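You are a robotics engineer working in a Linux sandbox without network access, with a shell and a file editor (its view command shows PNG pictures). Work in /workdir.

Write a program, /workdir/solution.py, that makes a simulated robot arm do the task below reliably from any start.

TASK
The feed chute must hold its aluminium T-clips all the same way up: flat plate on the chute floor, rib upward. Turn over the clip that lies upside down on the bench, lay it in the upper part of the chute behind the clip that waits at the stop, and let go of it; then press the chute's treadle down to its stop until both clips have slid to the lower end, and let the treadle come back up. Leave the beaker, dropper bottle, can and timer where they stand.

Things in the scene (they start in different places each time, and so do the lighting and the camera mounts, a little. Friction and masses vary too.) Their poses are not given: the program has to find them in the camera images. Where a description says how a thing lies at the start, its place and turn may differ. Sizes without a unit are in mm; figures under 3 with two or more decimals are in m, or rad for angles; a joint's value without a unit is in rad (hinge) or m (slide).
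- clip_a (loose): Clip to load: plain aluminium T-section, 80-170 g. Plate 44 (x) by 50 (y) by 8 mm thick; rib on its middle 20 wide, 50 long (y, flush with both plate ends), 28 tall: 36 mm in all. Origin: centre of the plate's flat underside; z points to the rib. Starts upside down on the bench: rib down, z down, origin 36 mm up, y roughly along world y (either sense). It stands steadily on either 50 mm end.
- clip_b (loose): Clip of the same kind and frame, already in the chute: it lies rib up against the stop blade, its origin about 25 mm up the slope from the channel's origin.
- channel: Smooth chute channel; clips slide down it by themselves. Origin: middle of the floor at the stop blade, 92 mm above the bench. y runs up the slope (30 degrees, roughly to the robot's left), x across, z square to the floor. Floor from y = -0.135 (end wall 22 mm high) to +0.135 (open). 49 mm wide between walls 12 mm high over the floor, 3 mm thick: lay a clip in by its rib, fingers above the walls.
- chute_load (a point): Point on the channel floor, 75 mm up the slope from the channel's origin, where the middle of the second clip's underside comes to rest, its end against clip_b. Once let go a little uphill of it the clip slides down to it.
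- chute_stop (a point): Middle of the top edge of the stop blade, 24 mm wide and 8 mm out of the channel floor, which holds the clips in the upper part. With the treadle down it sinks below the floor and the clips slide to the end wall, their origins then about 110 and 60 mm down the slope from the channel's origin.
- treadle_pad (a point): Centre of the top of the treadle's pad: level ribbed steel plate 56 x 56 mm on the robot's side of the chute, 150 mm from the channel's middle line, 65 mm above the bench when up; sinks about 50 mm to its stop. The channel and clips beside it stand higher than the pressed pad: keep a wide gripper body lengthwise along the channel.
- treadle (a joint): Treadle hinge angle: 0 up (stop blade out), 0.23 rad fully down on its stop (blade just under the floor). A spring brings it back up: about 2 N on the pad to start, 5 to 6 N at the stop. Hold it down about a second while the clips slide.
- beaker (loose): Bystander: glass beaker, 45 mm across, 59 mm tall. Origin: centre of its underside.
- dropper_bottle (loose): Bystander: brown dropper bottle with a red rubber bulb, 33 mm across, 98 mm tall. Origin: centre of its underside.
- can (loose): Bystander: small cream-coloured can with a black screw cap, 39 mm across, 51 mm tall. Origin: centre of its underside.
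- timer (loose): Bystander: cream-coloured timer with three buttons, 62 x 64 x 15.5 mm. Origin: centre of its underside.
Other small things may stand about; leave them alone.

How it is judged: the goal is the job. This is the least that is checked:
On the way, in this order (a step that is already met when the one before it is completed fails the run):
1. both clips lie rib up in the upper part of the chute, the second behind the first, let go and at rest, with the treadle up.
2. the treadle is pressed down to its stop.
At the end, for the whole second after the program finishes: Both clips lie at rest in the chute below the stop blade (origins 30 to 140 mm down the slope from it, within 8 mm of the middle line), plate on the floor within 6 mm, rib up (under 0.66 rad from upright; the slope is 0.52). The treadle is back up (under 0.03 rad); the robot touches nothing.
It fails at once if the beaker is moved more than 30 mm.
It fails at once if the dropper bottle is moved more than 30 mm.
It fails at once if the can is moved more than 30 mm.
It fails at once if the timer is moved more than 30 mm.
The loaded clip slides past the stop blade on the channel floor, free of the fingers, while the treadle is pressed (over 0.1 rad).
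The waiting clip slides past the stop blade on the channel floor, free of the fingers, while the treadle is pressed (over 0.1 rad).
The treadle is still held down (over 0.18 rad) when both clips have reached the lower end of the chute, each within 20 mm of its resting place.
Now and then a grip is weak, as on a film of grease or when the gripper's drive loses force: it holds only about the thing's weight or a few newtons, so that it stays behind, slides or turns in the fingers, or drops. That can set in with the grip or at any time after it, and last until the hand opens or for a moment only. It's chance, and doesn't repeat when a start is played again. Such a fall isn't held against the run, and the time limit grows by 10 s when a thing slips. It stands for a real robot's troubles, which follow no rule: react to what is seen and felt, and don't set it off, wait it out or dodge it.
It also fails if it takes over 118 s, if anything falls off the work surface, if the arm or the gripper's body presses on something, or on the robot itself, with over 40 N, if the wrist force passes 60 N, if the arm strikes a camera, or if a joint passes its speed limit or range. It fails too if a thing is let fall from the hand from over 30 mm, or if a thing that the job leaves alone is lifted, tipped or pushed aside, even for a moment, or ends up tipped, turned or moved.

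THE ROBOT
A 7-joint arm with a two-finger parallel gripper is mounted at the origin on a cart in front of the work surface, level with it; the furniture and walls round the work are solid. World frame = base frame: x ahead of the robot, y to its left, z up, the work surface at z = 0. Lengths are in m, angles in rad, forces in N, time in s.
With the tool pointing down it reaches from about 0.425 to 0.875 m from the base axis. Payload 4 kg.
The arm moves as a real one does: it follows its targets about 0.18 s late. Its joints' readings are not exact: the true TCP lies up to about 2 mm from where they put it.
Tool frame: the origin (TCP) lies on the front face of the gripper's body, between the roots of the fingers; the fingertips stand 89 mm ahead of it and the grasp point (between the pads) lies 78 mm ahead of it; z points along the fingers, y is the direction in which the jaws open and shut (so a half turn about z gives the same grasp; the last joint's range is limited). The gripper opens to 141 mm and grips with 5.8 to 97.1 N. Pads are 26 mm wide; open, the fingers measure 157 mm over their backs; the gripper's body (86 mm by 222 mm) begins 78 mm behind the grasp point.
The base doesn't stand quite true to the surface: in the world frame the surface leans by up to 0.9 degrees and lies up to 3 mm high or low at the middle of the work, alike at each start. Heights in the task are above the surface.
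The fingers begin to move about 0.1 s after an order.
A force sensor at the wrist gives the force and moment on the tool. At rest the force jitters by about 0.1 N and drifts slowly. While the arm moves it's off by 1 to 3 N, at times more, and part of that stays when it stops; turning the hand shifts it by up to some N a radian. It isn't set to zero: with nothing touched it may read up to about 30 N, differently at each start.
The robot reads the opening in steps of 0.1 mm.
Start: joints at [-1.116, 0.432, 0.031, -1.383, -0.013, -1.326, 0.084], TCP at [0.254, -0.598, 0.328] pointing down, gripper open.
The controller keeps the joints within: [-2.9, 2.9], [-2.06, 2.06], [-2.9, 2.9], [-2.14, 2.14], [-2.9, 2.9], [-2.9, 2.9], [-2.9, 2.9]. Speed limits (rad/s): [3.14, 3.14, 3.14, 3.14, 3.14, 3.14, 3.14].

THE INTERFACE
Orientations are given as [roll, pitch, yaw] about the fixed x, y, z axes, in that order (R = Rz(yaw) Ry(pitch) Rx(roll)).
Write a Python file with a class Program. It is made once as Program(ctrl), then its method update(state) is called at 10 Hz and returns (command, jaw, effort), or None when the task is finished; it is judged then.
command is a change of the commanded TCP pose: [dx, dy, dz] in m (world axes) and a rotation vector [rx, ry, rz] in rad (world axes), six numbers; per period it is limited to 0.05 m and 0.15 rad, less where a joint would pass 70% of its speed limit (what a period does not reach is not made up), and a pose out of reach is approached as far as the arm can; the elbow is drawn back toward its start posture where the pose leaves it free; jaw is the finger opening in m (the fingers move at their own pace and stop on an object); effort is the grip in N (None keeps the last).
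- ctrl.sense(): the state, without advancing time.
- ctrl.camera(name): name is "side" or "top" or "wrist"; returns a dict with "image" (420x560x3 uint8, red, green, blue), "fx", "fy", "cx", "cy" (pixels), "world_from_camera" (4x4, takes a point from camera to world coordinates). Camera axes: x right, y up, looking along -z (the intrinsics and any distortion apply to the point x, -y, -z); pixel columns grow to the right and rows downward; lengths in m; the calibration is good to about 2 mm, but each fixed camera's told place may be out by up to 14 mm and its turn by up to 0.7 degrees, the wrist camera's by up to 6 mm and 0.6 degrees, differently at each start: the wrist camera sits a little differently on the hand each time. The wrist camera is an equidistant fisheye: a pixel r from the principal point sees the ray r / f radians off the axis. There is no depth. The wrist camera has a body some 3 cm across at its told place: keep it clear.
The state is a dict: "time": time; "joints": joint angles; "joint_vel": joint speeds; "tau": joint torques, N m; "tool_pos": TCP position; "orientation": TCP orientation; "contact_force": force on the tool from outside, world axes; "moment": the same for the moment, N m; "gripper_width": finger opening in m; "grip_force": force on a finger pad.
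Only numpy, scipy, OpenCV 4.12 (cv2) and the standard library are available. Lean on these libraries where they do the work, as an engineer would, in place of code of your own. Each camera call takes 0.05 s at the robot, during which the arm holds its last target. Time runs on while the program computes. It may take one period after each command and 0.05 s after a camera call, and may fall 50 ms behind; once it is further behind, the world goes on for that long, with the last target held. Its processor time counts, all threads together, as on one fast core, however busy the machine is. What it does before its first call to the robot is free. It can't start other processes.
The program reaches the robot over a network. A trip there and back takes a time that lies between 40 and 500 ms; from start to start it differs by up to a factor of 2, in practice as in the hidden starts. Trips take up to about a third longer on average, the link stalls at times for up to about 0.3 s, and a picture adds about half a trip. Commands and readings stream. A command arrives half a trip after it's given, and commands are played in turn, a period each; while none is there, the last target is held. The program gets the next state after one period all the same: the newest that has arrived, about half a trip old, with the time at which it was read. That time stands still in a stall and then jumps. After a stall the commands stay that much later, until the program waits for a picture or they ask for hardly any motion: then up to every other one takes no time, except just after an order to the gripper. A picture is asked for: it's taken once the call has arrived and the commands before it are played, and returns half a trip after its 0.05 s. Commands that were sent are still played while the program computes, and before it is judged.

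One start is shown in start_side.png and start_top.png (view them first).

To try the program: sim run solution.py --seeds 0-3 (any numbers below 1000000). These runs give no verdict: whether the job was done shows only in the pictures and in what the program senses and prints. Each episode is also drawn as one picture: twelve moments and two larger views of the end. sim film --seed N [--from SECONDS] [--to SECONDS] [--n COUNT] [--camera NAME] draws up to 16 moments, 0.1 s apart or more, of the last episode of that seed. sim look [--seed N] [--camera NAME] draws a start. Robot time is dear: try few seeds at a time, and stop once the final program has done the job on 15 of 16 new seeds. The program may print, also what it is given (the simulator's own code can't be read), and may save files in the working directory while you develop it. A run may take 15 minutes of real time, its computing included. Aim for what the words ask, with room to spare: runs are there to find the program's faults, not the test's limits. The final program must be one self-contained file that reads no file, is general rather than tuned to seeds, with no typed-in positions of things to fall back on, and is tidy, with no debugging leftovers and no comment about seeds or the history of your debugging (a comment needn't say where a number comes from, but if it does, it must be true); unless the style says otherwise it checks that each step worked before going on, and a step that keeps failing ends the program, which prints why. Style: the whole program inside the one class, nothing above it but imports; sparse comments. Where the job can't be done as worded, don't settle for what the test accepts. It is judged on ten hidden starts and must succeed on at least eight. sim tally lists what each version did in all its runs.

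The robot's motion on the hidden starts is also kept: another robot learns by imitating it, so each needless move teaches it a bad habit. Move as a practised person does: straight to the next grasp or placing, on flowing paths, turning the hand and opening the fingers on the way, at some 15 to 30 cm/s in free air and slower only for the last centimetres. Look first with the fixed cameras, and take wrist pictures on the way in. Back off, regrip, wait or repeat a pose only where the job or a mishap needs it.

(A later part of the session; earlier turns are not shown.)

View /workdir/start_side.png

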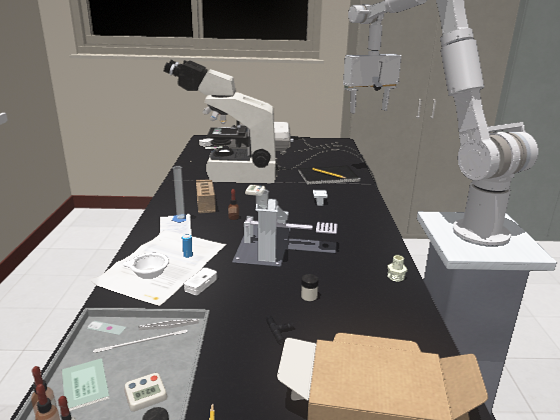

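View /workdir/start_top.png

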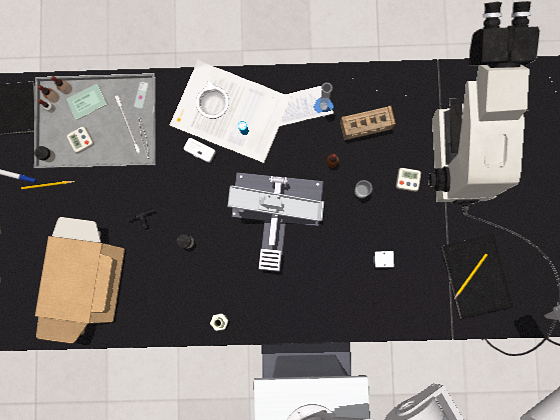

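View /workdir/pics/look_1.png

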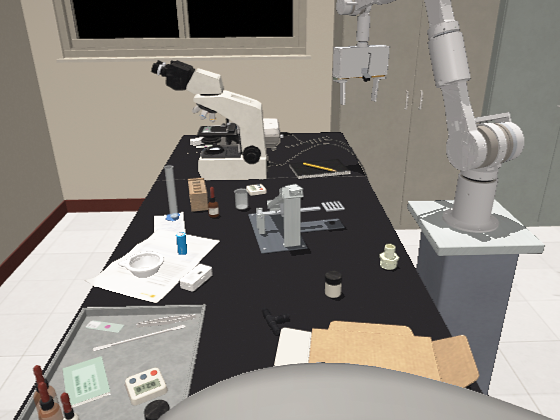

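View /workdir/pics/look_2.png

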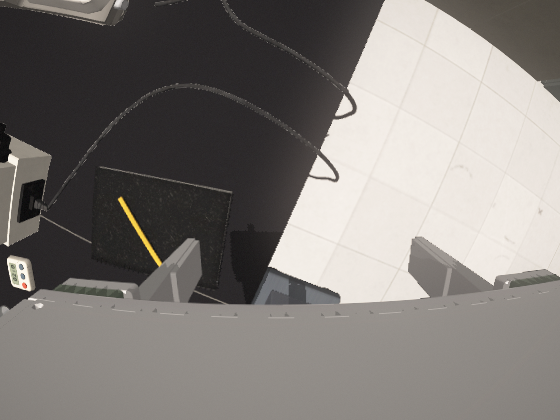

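```bash
cd /workdir; for s in 0 1 2 3 4 5 6 7 8 9 10 11; do p=$(sim look --seed $s --camera top | awk '{print $2}'); cp $p dev/top_$s.png; done; python3 -c "
import cv2,numpy as np
im=[cv2.imread(f'dev/top_{s}.png') for s in range(12)]
print(im[0].shape)
cv2.imwrite('dev/m.png',np.vstack([np.hstack(im[i*3:i*3+3]) for i in range(4)]))
"
```

View /workdir/dev/m.png

```text
(420, 560, 3)
```

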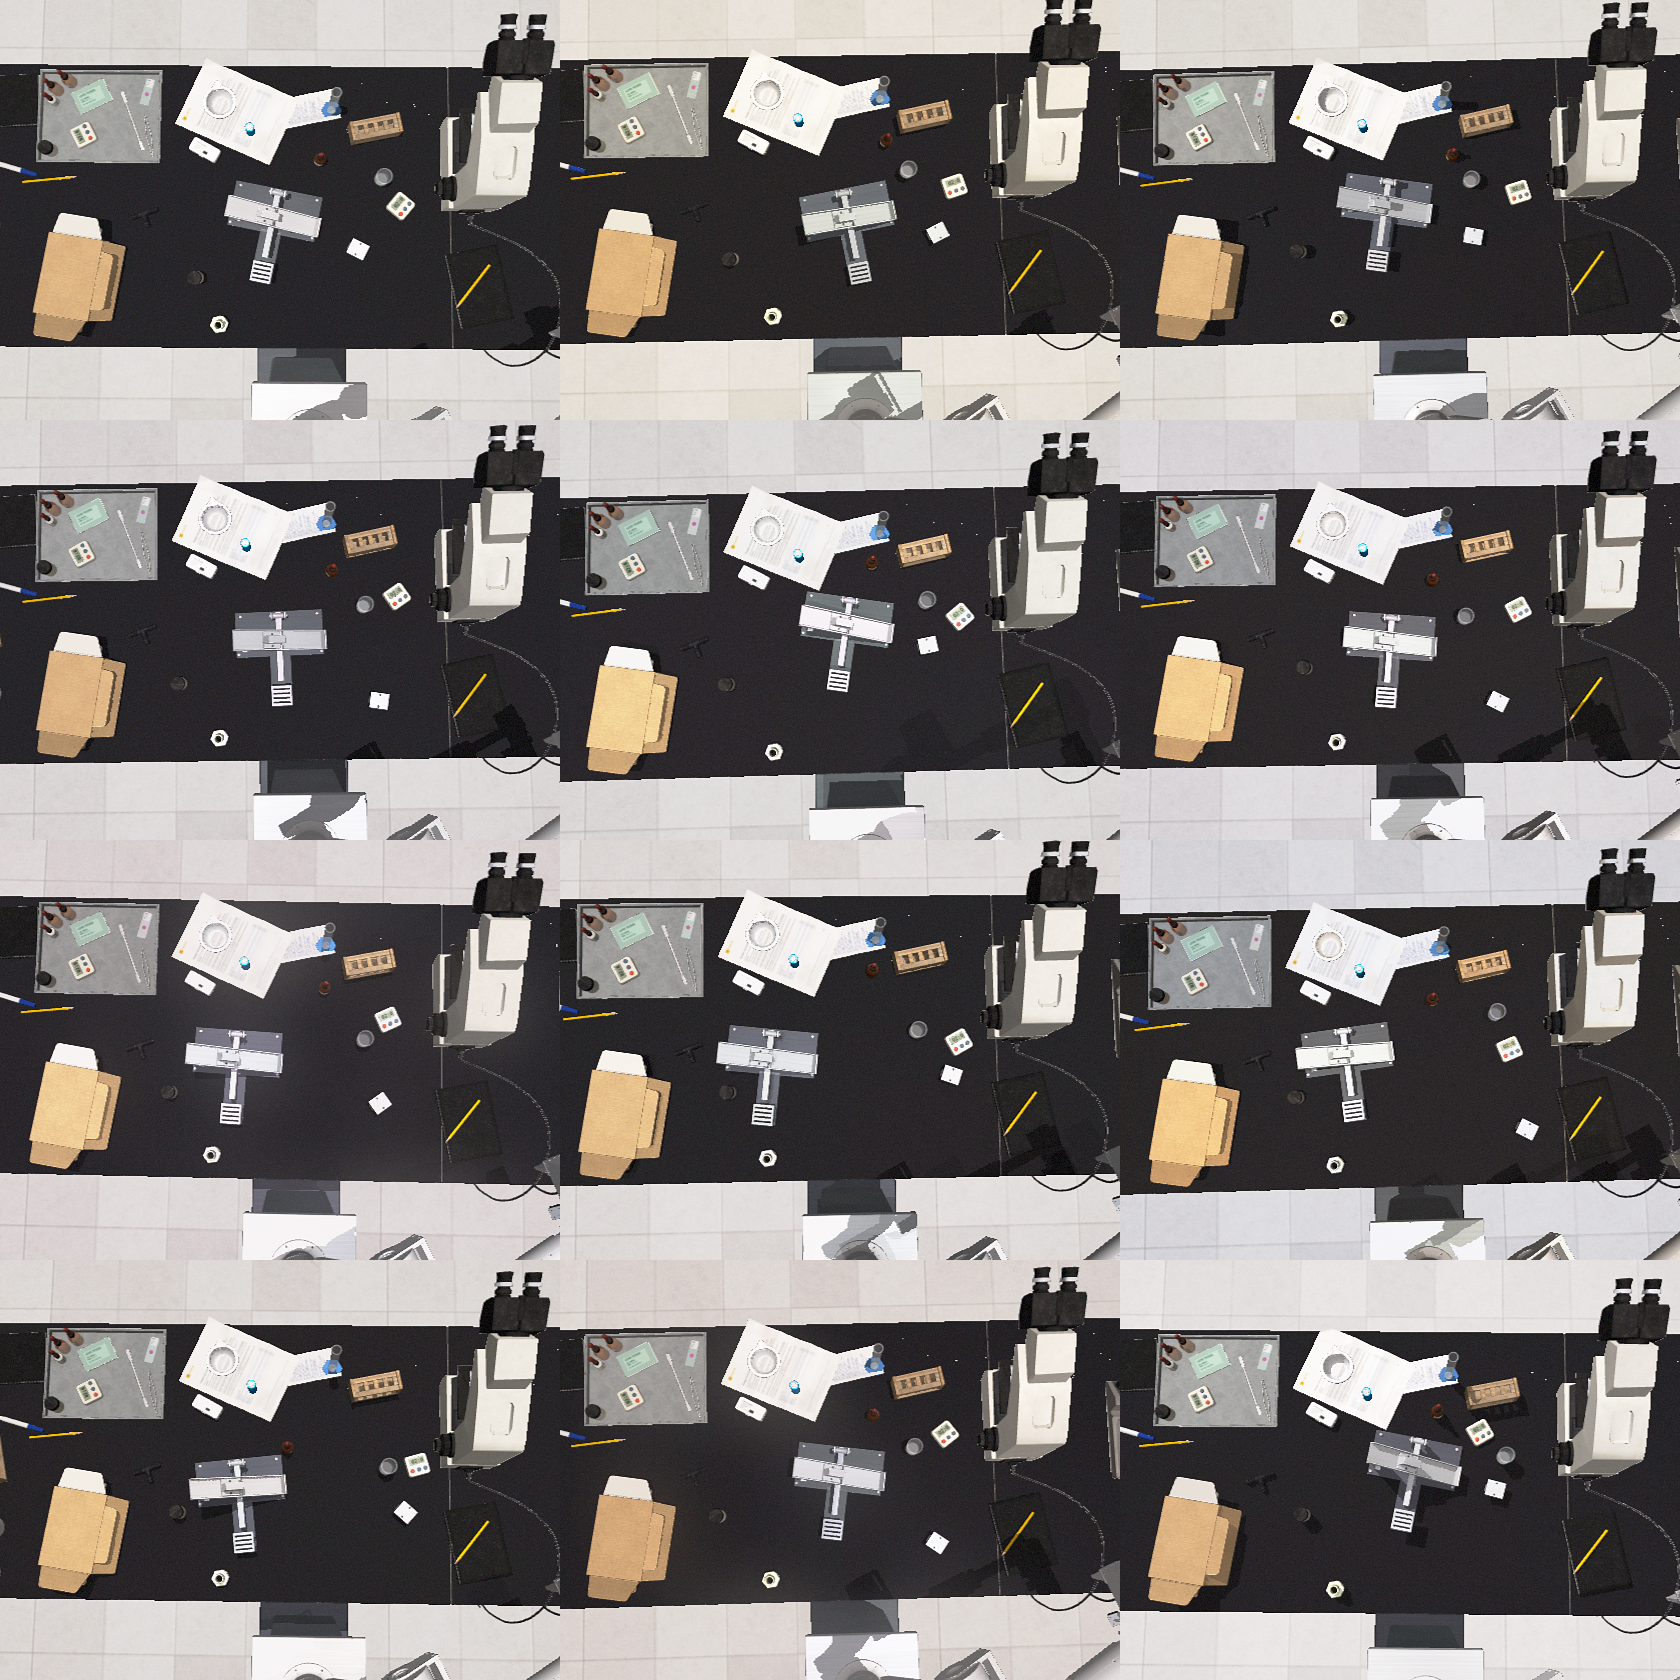

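```bash
cd /workdir; cat > dev/p0.py <<'E'
import numpy as np, pickle, time
class Program:
    def __init__(s, ctrl):
        s.c=ctrl; s.n=0
        print(ctrl.sense())
        d={}
        for n in ('top','side','wrist'):
            d[n]=ctrl.camera(n); print(n,{k:v for k,v in d[n].items() if k!='image'}, ctrl.sense()['time'])
        d['state']=ctrl.sense()
        pickle.dump(d,open('dev/p0.pkl','wb'))
    def update(s,st):
        s.n+=1; print(st['time'])
        if s.n>3: return None
        return [0]*6,0.141,None
E
sim run dev/p0.py --seeds 0; ls dev pics
```

```text
seed 0: ran (2.67 s)
  peaks (forces smoothed over 0.04 s; joint_speed as a share of its limit): {'wrist_N': 0.02, 'joint_speed': 0.0}
  printed:
    {'time': 0.0, 'joints': array([-1.11905486,  0.4373503 ,  0.0341577 , -1.38343949, -0.00989532,
           -1.32677296,  0.08542599]), 'joint_vel': array([-0.00086878, -0.00031249, -0.00052292,  0.00084259,  0.00031849,
            0.0021688 ,  0.0001525 ]), 'tau': array([ 4.91170049e-02, -3.34573741e+01, -1.99793423e+00,  1.88723668e+01,
           -1.16711081e+00, -6.85949587e-02,  1.67430360e-02]), 'tool_pos': array([ 0.25507531, -0.59814133,  0.32435308]), 'orientation': array([-3.13722205,  0.00611777, -1.17106277]), 'contact_force': array([  4.31860386,   8.39200967, -14.06246235]), 'moment': array([ 0.26229704, -0.01367042,  0.07016331]), 'grip_force': 0.0, 'gripper_width': 0.140462}
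    top {'fx': 555.7222624821765, 'fy': 555.7222624821765, 'cx': 285.80712130914213, 'cy': 219.54094380215176, 'world_from_camera': array([[-0.00304982,  0.99732644, -0.07301145,  0.49487222],
           [-0.99994945, -0.00374109, -0.00933306,  0.05350551],
           [-0.00958125,  0.07297929,  0.99728743,  1.57255728],
           [ 0.        ,  0.        ,  0.        ,  1.        ]])} 0.225
    side {'fx': 468.44822025622693, 'fy': 468.44822025622693, 'cx': 282.78927617950245, 'cy': 201.4153958196084, 'world_from_camera': array([[-0.99986694, -0.00472244,  0.015614  ,  0.60270599],
           [ 0.01619795, -0.4006721 ,  0.91607833,  1.26790453],
           [ 0.00192997,  0.91620935,  0.40069528,  0.62829239],
           [ 0.        ,  0.        ,  0.        ,  1.        ]])} 0.575
    wrist {'fx': 325.19226210127806, 'fy': 325.19226210127806, 'cx': 278.3415977762082, 'cy': 212.63363168297133, 'world_from_camera': array([[-0.92093176,  0.37883219,  0.09149237,  0.30601421],
           [-0.38969913, -0.89249324, -0.2271352 , -0.65987883],
           [-0.0043898 , -0.24483052,  0.96955595,  0.43048304],
           [ 0.        ,  0.        ,  0.        ,  1.        ]])} 0.8667
    0.8667
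    0.95
    1.0917
    1.1917
seed 0 drawn, picture: /workdir/pics/film_1_0.png
1 run
dev:
m.png
p0.pkl
p0.py
s.png
t.png
top_0.png
top_1.png
top_10.png
top_11.png
top_2.png
top_3.png
top_4.png
top_5.png
top_6.png
top_7.png
top_8.png
top_9.png

pics:
film_1_0.png
look_1.png
look_10.png
look_11.png
look_12.png
look_13.png
look_14.png
look_2.png
look_3.png
look_4.png
look_5.png
look_6.png
look_7.png
look_8.png
look_9.png
```

```bash
cd /workdir; cat > dev/u.py <<'E'
import numpy as np, pickle, cv2
from scipy.spatial.transform import Rotation as Rot
np.set_printoptions(precision=4,suppress=True,linewidth=160)
def T_of(st):
    T=np.eye(4);T[:3,:3]=Rot.from_euler('xyz',st['orientation']).as_matrix();T[:3,3]=st['tool_pos'];return T
def ray(c,uv,fish=False):
    x=(uv[0]-c['cx'])/c['fx'];y=(uv[1]-c['cy'])/c['fy']
    if fish:
        r=np.hypot(x,y);d=np.array([x*np.sin(r)/r,-y*np.sin(r)/r,-np.cos(r)])
    else:d=np.array([x,-y,-1])
    T=c['world_from_camera'];return T[:3,3],T[:3,:3]@d
def onz(c,uv,z,fish=False):
    o,d=ray(c,uv,fish);return o+d*(z-o[2])/d[2]
E
python3 -c "
import sys;sys.path.insert(0,'dev')
from u import *
d=pickle.load(open('dev/p0.pkl','rb'))
print(np.linalg.inv(T_of(d['state']))@d['wrist']['world_from_camera'])
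c=d['top']
for n,uv,z in [('clip',(358,249),.036),('pad',(262,272),.065),('chan',(272,218),.092),('beaker',(383,177),.03),('timer',(400,206),.015),('can',(196,277),.05),('nut',(219,324),.03),('mic',(440,190),.05),('notebook',(447,257),0.01),('edge',(300,347),0),('drop',(320,158),.05)]: print(n,onz(c,uv,z))
cv2.imwrite('dev/t.png',cv2.resize(d['top']['image'][140:300,200:430,::-1],None,fx=5,fy=5,interpolation=cv2.INTER_CUBIC))
cv2.imwrite('dev/s.png',cv2.resize(d['side']['image'][0:140,300:490,::-1],None,fx=6,fy=6,interpolation=cv2.INTER_CUBIC))
"
```

View /workdir/dev/s.png

View /workdir/pics/film_1_0.png

```text
[[ 0.0006  0.971   0.2391  0.076 ]
 [ 1.     -0.0006 -0.0001 -0.0234]
 [ 0.      0.2391 -0.971  -0.1064]
 [ 0.      0.      0.      1.    ]]
clip [ 0.5251 -0.131   0.036 ]
pad [0.4633 0.1324 0.065 ]
chan [0.6075 0.1043 0.092 ]
beaker [ 0.726 -0.204  0.03 ]
timer [ 0.6458 -0.2529  0.015 ]
can [0.4499 0.3135 0.05  ]
nut [0.3206 0.2525 0.03  ]
mic [ 0.6862 -0.3566  0.05  ]
notebook [ 0.5025 -0.3826  0.01  ]
edge [0.2533 0.0297 0.    ]
drop [ 0.7768 -0.0274  0.05  ]
```

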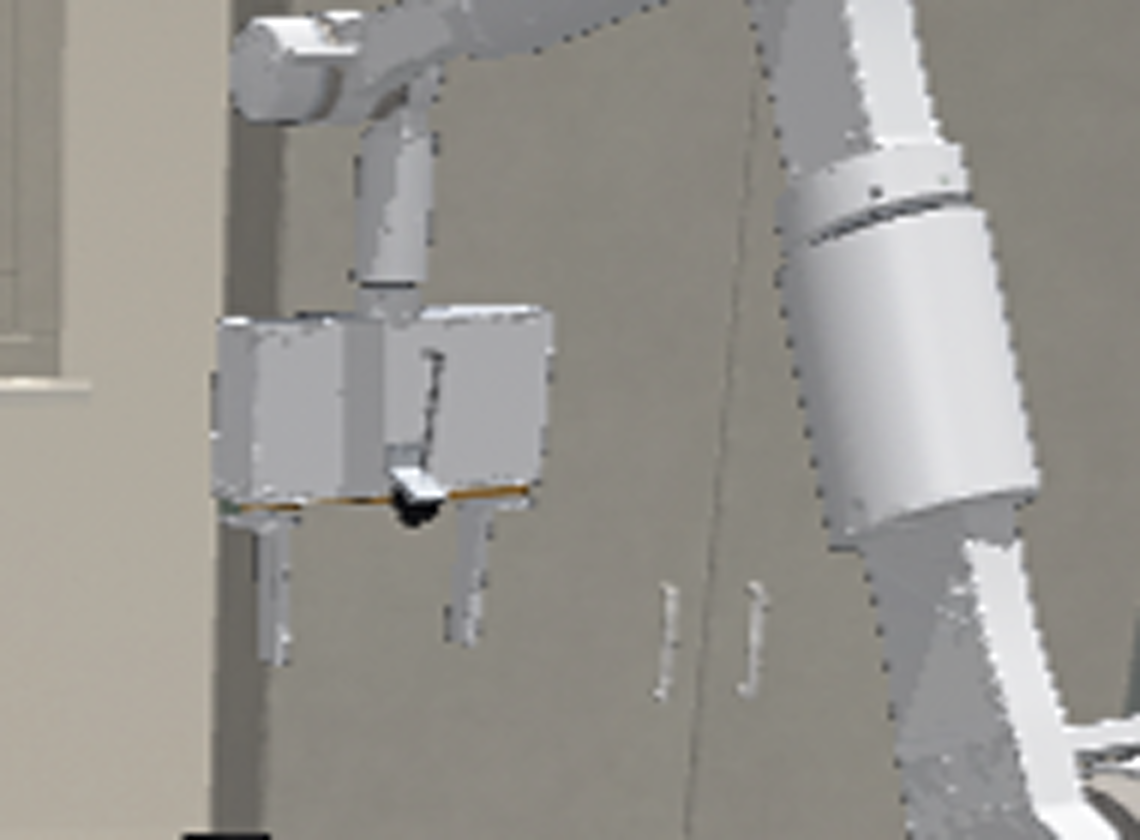

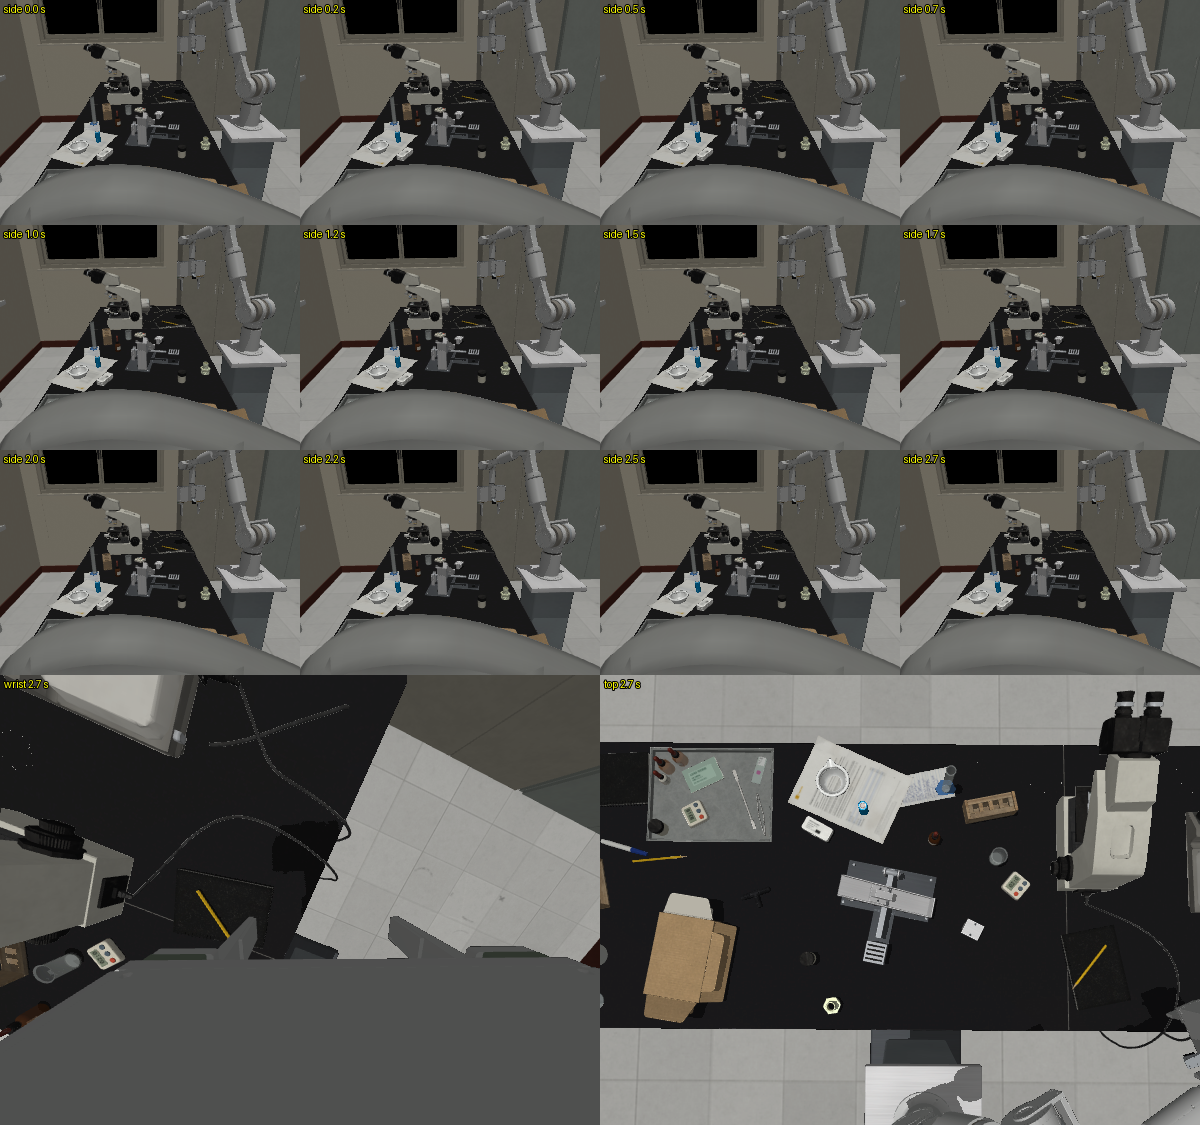

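```bash
cd /workdir; cat > dev/p1.py <<'E'
import numpy as np, pickle, time
from scipy.spatial.transform import Rotation as Rot
def R_of(yaw,tilt):
    return Rot.from_euler('z',yaw,degrees=True)*Rot.from_euler('x',-tilt,degrees=True)*Rot.from_euler('xyz',[np.pi,0,-np.pi/2])
class Program:
    def __init__(s, ctrl):
        s.c=ctrl; s.log=[]; s.pics=[]; st=ctrl.sense()
        s.p=np.array(st['tool_pos']); s.R=Rot.from_euler('xyz',st['orientation']); s.jaw=.141
        s.g=s.run()
    def go(s,g,R,jaw=None):
        if jaw is not None: s.jaw=jaw
        p=np.array(g)-R.apply([0,0,.078]); p0=s.p.copy(); R0=s.R; rv=(R*R0.inv()).as_rotvec()
        n=int(max(np.linalg.norm(p-p0)/.02,np.linalg.norm(rv)/.07,6))
        for i in range(1,n+1):
            u=i/n;u=u*u*(3-2*u)
            pn=p0+(p-p0)*u;Rn=Rot.from_rotvec(rv*u)*R0
            c=np.r_[pn-s.p,(Rn*s.R.inv()).as_rotvec()];s.p=pn;s.R=Rn
            yield c
        for i in range(5): yield np.zeros(6)
    def pic(s,*names):
        for n in names:
            c=s.c.camera(n); s.pics.append((n,c,s.c.sense(),s.p.copy(),s.R.as_matrix()))
    def run(s):
        s.pic('top','side','wrist')
        yield from s.go([.525,-.131,.15],R_of(0,0),.08); s.pic('wrist')
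        yield from s.go([.525,-.16,.10],R_of(-25,-45),.07); s.pic('wrist','side')
        yield from s.go([.5,-.131,.15],R_of(0,45),.044); s.pic('wrist','side')
        yield from s.go([.6,.1,.25],R_of(-10,0),.02); s.pic('wrist')
        yield from s.go([.62,.175,.2],R_of(-10,15),.02); s.pic('wrist','side')
        yield from s.go([.463,.132,.13],R_of(80,0),.0); s.pic('wrist','side')
        yield from s.go([.55,.5,.27],R_of(90,0),.06); s.pic('side','wrist')
        yield from s.go([.55,.5,.27],R_of(0,0),.06); s.pic('side','top')
        pickle.dump((s.log,s.pics),open('dev/p1.pkl','wb'))
    def update(s,st):
        s.log.append((st,s.p.copy(),s.R.as_matrix(),s.jaw))
        c=next(s.g,None)
        return None if c is None else (c,s.jaw,20)
E
sim run dev/p1.py --seeds 0; python3 -c "
import sys;sys.path.insert(0,'dev')
from u import *
log,pics=pickle.load(open('dev/p1.pkl','rb'))
w=[p[1]['image'][...,::-1] for p in pics if p[0]=='wrist'][1:7]
s=[p[1]['image'][...,::-1] for p in pics if p[0]=='side'][1:7]
for n,im in (('w',w),('s',s)): cv2.imwrite(f'dev/{n}.png',np.vstack([np.hstack(im[i*3:i*3+3]) for i in range(2)]))
for n,c,st,p,R in pics:
    print(n,st['time'],st['joints'],(st['tool_pos']-p)*1000,Rot.from_matrix(T_of(st)[:3,:3]@R.T).as_rotvec(),st['gripper_width'],st['contact_force'])
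"
```

View /workdir/dev/w.png

View /workdir/dev/s.png

```text
seed 0: ran (25.77 s)
  peaks (forces smoothed over 0.04 s; joint_speed as a share of its limit): {'wrist_N': 2.82, 'joint_speed': 0.4}
seed 0 drawn, picture: /workdir/pics/film_2_0.png
1 run
top 0.225 [-1.119   0.4373  0.0341 -1.3833 -0.0099 -1.3267  0.0854] [ 0.0212 -0.049   0.0584] [-0.0001 -0.0001  0.    ] 0.140462 [  4.4496   8.4186 -14.1851]
side 0.575 [-1.1191  0.4374  0.0341 -1.3833 -0.0099 -1.3267  0.0854] [ 0.0119 -0.0665  0.0287] [-0.0001 -0.     -0.    ] 0.140462 [  4.3326   8.4063 -14.2202]
wrist 0.8667 [-1.119   0.4373  0.0341 -1.3833 -0.0099 -1.3267  0.0854] [ 0.0249 -0.0524  0.0676] [-0.0002 -0.0001  0.    ] 0.140462 [  4.314    8.3504 -14.2168]
wrist 4.4417 [-0.2094  0.301   0.0693 -1.8099 -0.0322 -1.0339  1.4429] [-0.671  -0.4908  3.5321] [-0.0067  0.0034  0.0012] 0.08001 [  4.5909   8.3238 -14.1534]
wrist 6.5083 [-0.7846  0.528   0.1444 -1.7876  0.7549 -1.168   0.9146] [1.0431 2.034  4.2693] [-0.0059  0.0018  0.0109] 0.069977 [  4.2191   7.6644 -13.6551]
side 6.8583 [-0.7927  0.528   0.1456 -1.7892  0.7548 -1.168   0.9159] [-0.9776 -0.9581  3.9367] [-0.0041  0.0035  0.0031] 0.069977 [  4.4229   7.7084 -13.7606]
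wrist 9.9833 [ 0.4736  0.4443 -0.2251 -2.0138 -0.7659 -1.0893  2.3354] [-1.687  -0.655   3.2789] [-0.0072  0.0055 -0.0026] 0.043942 [  4.5231   8.1466 -14.5683]
side 10.35 [ 0.4752  0.4448 -0.2266 -2.0129 -0.7658 -1.0893  2.3341] [-1.3185 -0.4791  3.5618] [-0.0077  0.0057 -0.0015] 0.043942 [  4.6283   7.957  -14.5641]
wrist 12.2917 [ 0.2464  0.3587 -0.0009 -1.4865 -0.0038 -1.3041  1.9887] [-0.9224 -0.2051  2.9212] [-0.0057  0.0065  0.0032] 0.019939 [  4.5306   8.1672 -14.1905]
wrist 13.7583 [ 0.461   0.5451  0.0024 -1.3708 -0.2168 -1.3948  2.2651] [-0.6513 -0.5214  3.9033] [-0.0055  0.0046 -0.0008] 0.019939 [  4.6679   8.1676 -14.2733]
side 14.0667 [ 0.4621  0.5457  0.0014 -1.3707 -0.2168 -1.3949  2.2637] [-0.6813 -0.3914  3.6935] [-0.0061  0.0051  0.0007] 0.019939 [  4.5942   8.3248 -14.1921]
wrist 17.1083 [ 0.3139  0.2145  0.0786 -1.9809 -0.0295 -0.9448  0.5798] [-2.0091 -0.6318  3.7749] [-0.0058 -0.0048  0.0026] 0.000508 [  3.6337   8.335  -13.7796]
side 17.4667 [ 0.3177  0.2159  0.0743 -1.979  -0.0284 -0.9446  0.5791] [-1.4281 -0.3001  3.8279] [-0.0055 -0.0054  0.0023] 0.000508 [  3.6813   7.9429 -14.0886]
side 20.3167 [ 0.6952  0.5896  0.205  -1.0775 -0.1218 -1.484   0.8752] [-0.6861 -0.1853  3.5584] [-0.0045 -0.0066  0.0017] 0.059944 [  3.4807   8.1566 -13.9889]
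wrist 20.675 [ 0.6967  0.59    0.2025 -1.0769 -0.1201 -1.4842  0.8741] [-0.8153 -0.1392  3.5427] [-0.0044 -0.0062  0.0019] 0.059944 [  3.5359   8.1952 -14.2221]
side 23.8667 [ 0.8195  0.6341 -0.0318 -1.0156  0.0178 -1.5016  2.3616] [-0.5744  0.338   2.3157] [-0.0075  0.0059  0.0017] 0.059944 [  4.4541   8.457  -14.1005]
top 24.3833 [ 0.8175  0.6308 -0.0279 -1.018   0.0154 -1.5007  2.3626] [-0.9009 -0.1207  3.5483] [-0.0062  0.0046  0.002 ] 0.059944 [  4.5894   8.2179 -14.274 ]
```

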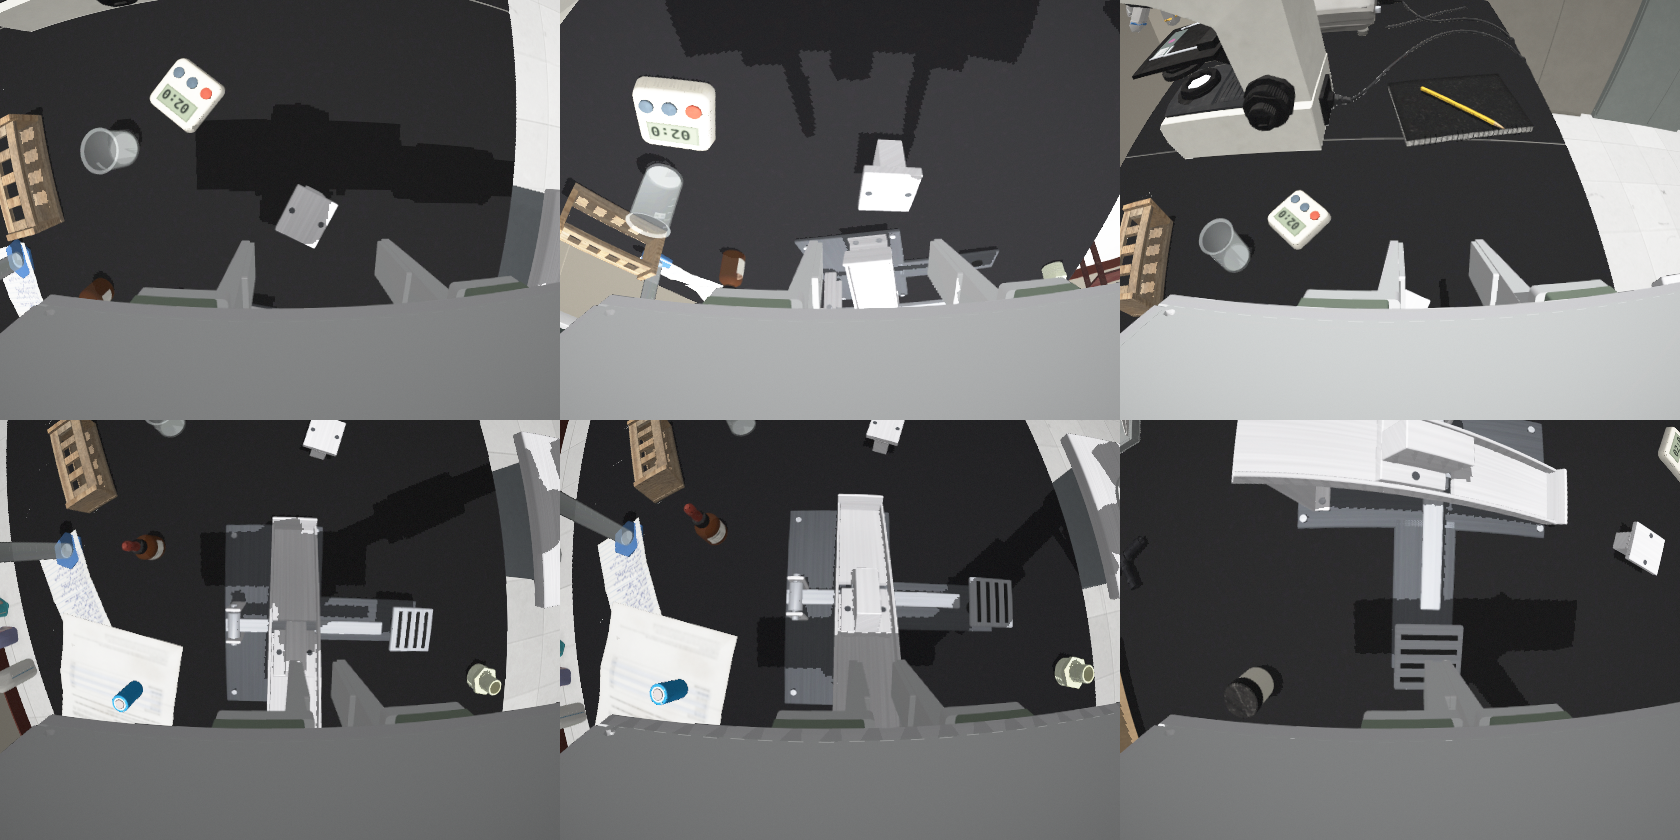

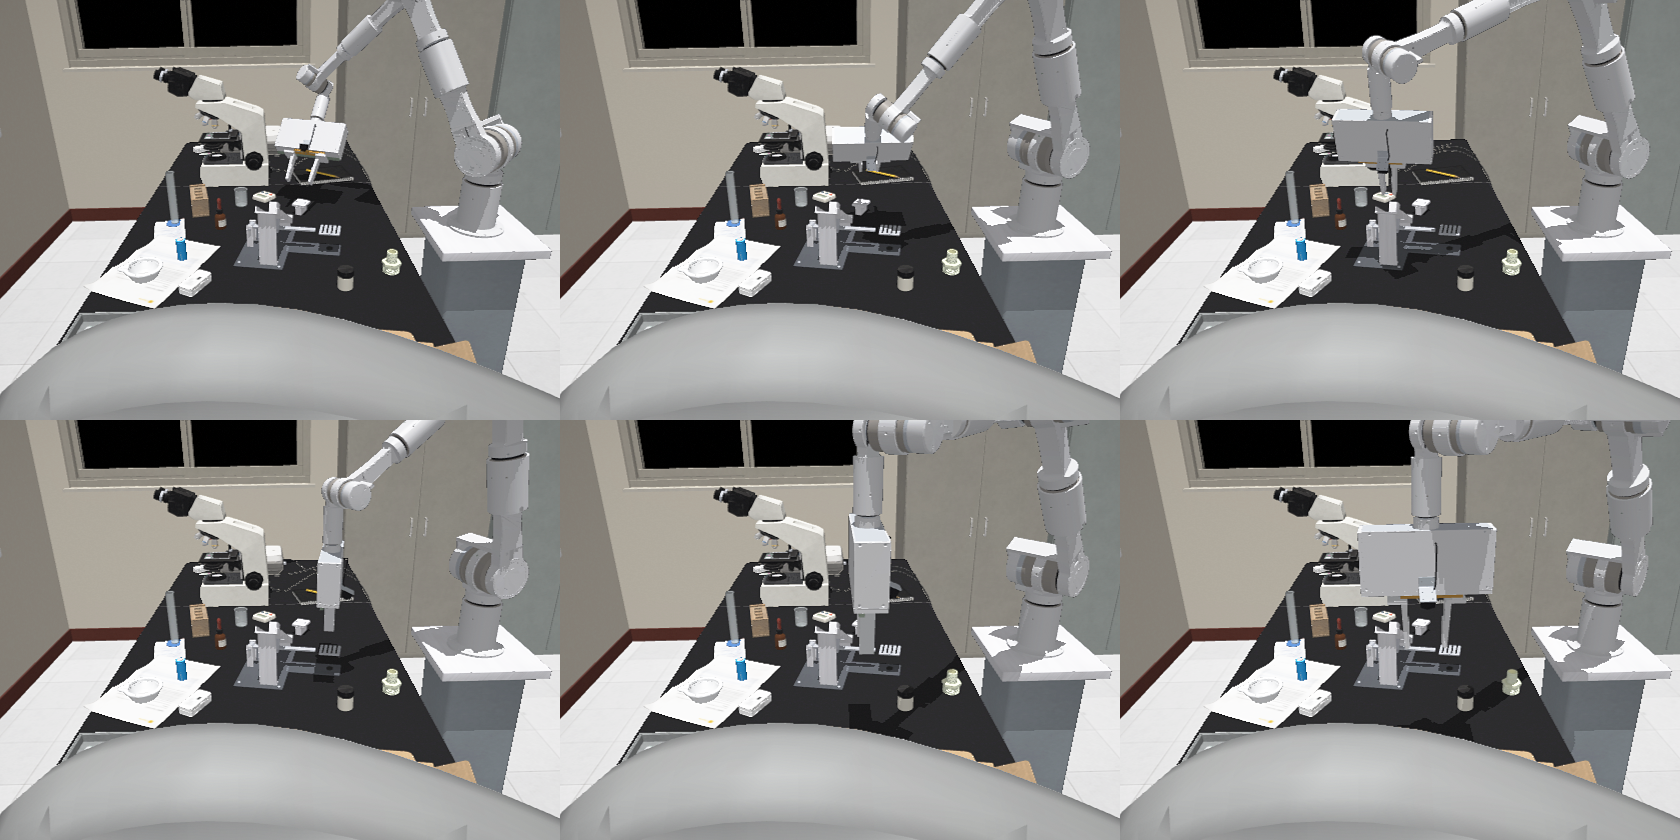

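```bash
cd /workdir; python3 -c "
import sys;sys.path.insert(0,'dev')
from u import *
log,pics=pickle.load(open('dev/p1.pkl','rb'))
S=[p for p in pics if p[0]=='side'];W=[p for p in pics if p[0]=='wrist']
f=lambda im,k:cv2.resize(im[...,::-1],None,fx=k,fy=k,interpolation=cv2.INTER_CUBIC)
cv2.imwrite('dev/s.png',np.hstack([f(S[5][1]['image'][80:250,270:360],5),f(S[6][1]['image'][80:250,225:390],5)]))
cv2.imwrite('dev/w.png',np.vstack([np.hstack([f(W[1][1]['image'][170:320,200:440],3),f(W[2][1]['image'][120:270,200:440],3)]),np.hstack([f(W[3][1]['image'][170:320,200:440],3),f(W[6][1]['image'][170:320,200:440],3)])]))
cv2.imwrite('dev/t.png',f(W[5][1]['image'][60:320,200:470],4))
for st,p,R,j in log[:45]: print(round(st['time'],3),(st['tool_pos']-p)*1000,st['tool_pos'],st['gripper_width'],j,st['contact_force'])
"
```

View /workdir/dev/s.png

View /workdir/dev/w.png

View /workdir/dev/t.png

```text
0.0 [0. 0. 0.] [ 0.2551 -0.5981  0.3244] 0.140462 0.141 [  4.3186   8.392  -14.0625]
0.95 [-1.0578 -1.9341  0.4362] [ 0.2551 -0.5982  0.3244] 0.140462 0.08 [  4.2845   8.1873 -13.9761]
1.092 [-4.1917 -7.3734  1.555 ] [ 0.2551 -0.5982  0.3244] 0.140462 0.08 [  4.3647   8.4901 -14.0221]
1.192 [ -9.2265 -16.069    3.3676] [ 0.2551 -0.5982  0.3244] 0.139446 0.08 [  4.1597   8.2466 -14.019 ]
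1.275 [-15.4302 -27.5006   5.9098] [ 0.2557 -0.5979  0.3245] 0.130683 0.08 [  3.8687   8.143  -14.3688]
1.383 [-21.0735 -39.2875   9.6408] [ 0.2583 -0.5953  0.3253] 0.115824 0.08 [  4.1286   7.9435 -13.9508]
1.458 [-28.3333 -50.5962  12.606 ] [ 0.2608 -0.5898  0.3248] 0.105283 0.08 [  3.9276   7.6698 -14.4186]
1.583 [-32.6063 -56.7905  14.6837] [ 0.2675 -0.577   0.323 ] 0.087503 0.08 [  3.9807   8.3663 -13.7669]
1.658 [-39.3158 -68.0263  17.3894] [ 0.2728 -0.5674  0.3214] 0.081534 0.08 [  4.2398   8.0305 -13.6567]
1.783 [-41.3289 -71.6639  18.4665] [ 0.2837 -0.5487  0.3178] 0.080137 0.08 [  2.9502   8.3119 -14.311 ]
1.9 [-43.2449 -75.0269  19.8769] [ 0.2955 -0.5284  0.3144] 0.08001 0.08 [  3.4668  10.1692 -13.1907]
1.958 [-50.9089 -90.605   23.1663] [ 0.3021 -0.5193  0.3126] 0.08001 0.08 [  4.9199   7.6115 -14.1228]
2.083 [-53.1567 -95.2475  23.8487] [ 0.3145 -0.4986  0.308 ] 0.08001 0.08 [  4.0465   8.0693 -13.9483]
2.192 [-57.9835 -99.7508  24.474 ] [ 0.3246 -0.4773  0.3033] 0.08001 0.08 [  3.0862   7.7497 -14.3783]
2.292 [ -59.3059 -101.3315   25.0513] [ 0.3382 -0.4529  0.2986] 0.08001 0.08 [  4.1624   8.2198 -13.9016]
2.358 [ -64.0942 -110.2183   27.0971] [ 0.3483 -0.436   0.2953] 0.08001 0.08 [  3.9945   8.6177 -14.2896]
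2.492 [ -58.3873 -101.1527   25.4301] [ 0.3687 -0.4016  0.2884] 0.08001 0.08 [  3.5539   8.2437 -14.501 ]
2.558 [ -62.391  -108.3289   27.0296] [ 0.379  -0.3841  0.2849] 0.08001 0.08 [  4.2293   8.1979 -13.6142]
2.683 [-57.6324 -99.721   25.3032] [ 0.3974 -0.3518  0.2783] 0.08001 0.08 [  4.1849   8.2609 -14.6605]
2.783 [-55.9415 -96.3967  24.6258] [ 0.412  -0.3261  0.273 ] 0.08001 0.08 [  5.443    8.4021 -15.2635]
2.842 [ -59.5528 -102.4003   25.8671] [ 0.4204 -0.3113  0.2699] 0.08001 0.08 [  4.3996   8.1943 -13.9843]
2.958 [-53.9879 -92.3479  23.8183] [ 0.4369 -0.2823  0.264 ] 0.08001 0.08 [  4.341    8.436  -13.8509]
3.083 [-46.9687 -79.3918  22.6013] [ 0.4537 -0.2525  0.2593] 0.08001 0.08 [  5.0437   9.2519 -13.8498]
3.142 [-47.8629 -80.5361  23.8213] [ 0.4611 -0.2393  0.2575] 0.08001 0.08 [  4.5453   8.539  -13.6338]
3.292 [-36.7407 -60.5288  20.2387] [ 0.479  -0.2075  0.2515] 0.08001 0.08 [  4.7453   8.3624 -14.3547]
3.358 [-34.5644 -56.3958  19.3686] [ 0.4862 -0.1947  0.2489] 0.08001 0.08 [  4.7027   7.77   -14.3121]
3.492 [-26.2712 -38.5666  14.5958] [ 0.4976 -0.1714  0.243 ] 0.08001 0.08 [  4.8634   9.0068 -14.456 ]
3.567 [-22.2284 -29.2141  11.989 ] [ 0.5028 -0.1602  0.24  ] 0.08001 0.08 [  4.5093   7.8756 -14.3946]
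3.683 [-14.4455 -15.0928   8.977 ] [ 0.5106 -0.1461  0.237 ] 0.08001 0.08 [  4.7243   8.4691 -14.0353]
3.8 [-7.7514 -5.0403  6.7083] [ 0.5172 -0.136   0.2347] 0.08001 0.08 [  4.8776   8.4161 -13.9293]
3.875 [-4.1862 -0.935   5.4942] [ 0.5208 -0.1319  0.2335] 0.08001 0.08 [  5.0217   9.0851 -14.1178]
3.983 [-1.039   0.5637  4.4654] [ 0.524  -0.1304  0.2325] 0.08001 0.08 [  4.5814   8.6446 -13.7803]
4.075 [-0.6941 -0.0443  4.0164] [ 0.5243 -0.131   0.232 ] 0.08001 0.08 [  4.5134   8.3684 -14.0123]
4.55 [-0.279  1.195  4.969] [ 0.5243 -0.1314  0.2315] 0.08001 0.07 [  4.6058   8.4796 -14.043 ]
4.642 [0.9299 5.5662 8.9194] [ 0.5242 -0.1313  0.2315] 0.08001 0.07 [  4.634    8.2522 -14.0529]
4.75 [ 2.8592 12.266  14.8553] [ 0.5242 -0.1311  0.2315] 0.08001 0.07 [  4.4889   7.9192 -13.7542]
4.833 [ 5.1121 20.7481 21.8508] [ 0.5241 -0.1307  0.231 ] 0.07366 0.07 [  4.6138   8.3761 -14.0932]
4.95 [ 6.8161 28.4714 28.2651] [ 0.523  -0.1322  0.2289] 0.070358 0.07 [  4.7801   8.9638 -13.7628]
5.05 [ 8.3272 34.13   33.2452] [ 0.5217 -0.1364  0.2248] 0.069977 0.07 [  4.6521   8.5365 -13.7238]
5.15 [ 8.981  37.3795 36.2845] [ 0.5194 -0.1429  0.2188] 0.069977 0.07 [  3.7617   8.5089 -14.3146]
5.25 [ 9.1411 37.2503 37.2574] [ 0.5169 -0.1523  0.2113] 0.069977 0.07 [  4.7897   7.0126 -13.5823]
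5.35 [ 8.7962 36.0935 36.2468] [ 0.5141 -0.1616  0.2028] 0.069977 0.07 [  4.9012   8.5346 -13.0243]
5.408 [ 8.7459 36.609  36.9067] [ 0.5122 -0.1675  0.1975] 0.069977 0.07 [  4.631    9.5558 -14.2202]
5.55 [ 5.3786 26.472  27.9255] [ 0.5075 -0.182   0.1845] 0.069977 0.07 [  4.6917   8.4202 -12.8644]
5.65 [ 3.1385 18.8123 20.974 ] [ 0.5048 -0.1912  0.1761] 0.069977 0.07 [  4.3543   8.2552 -13.3371]
```

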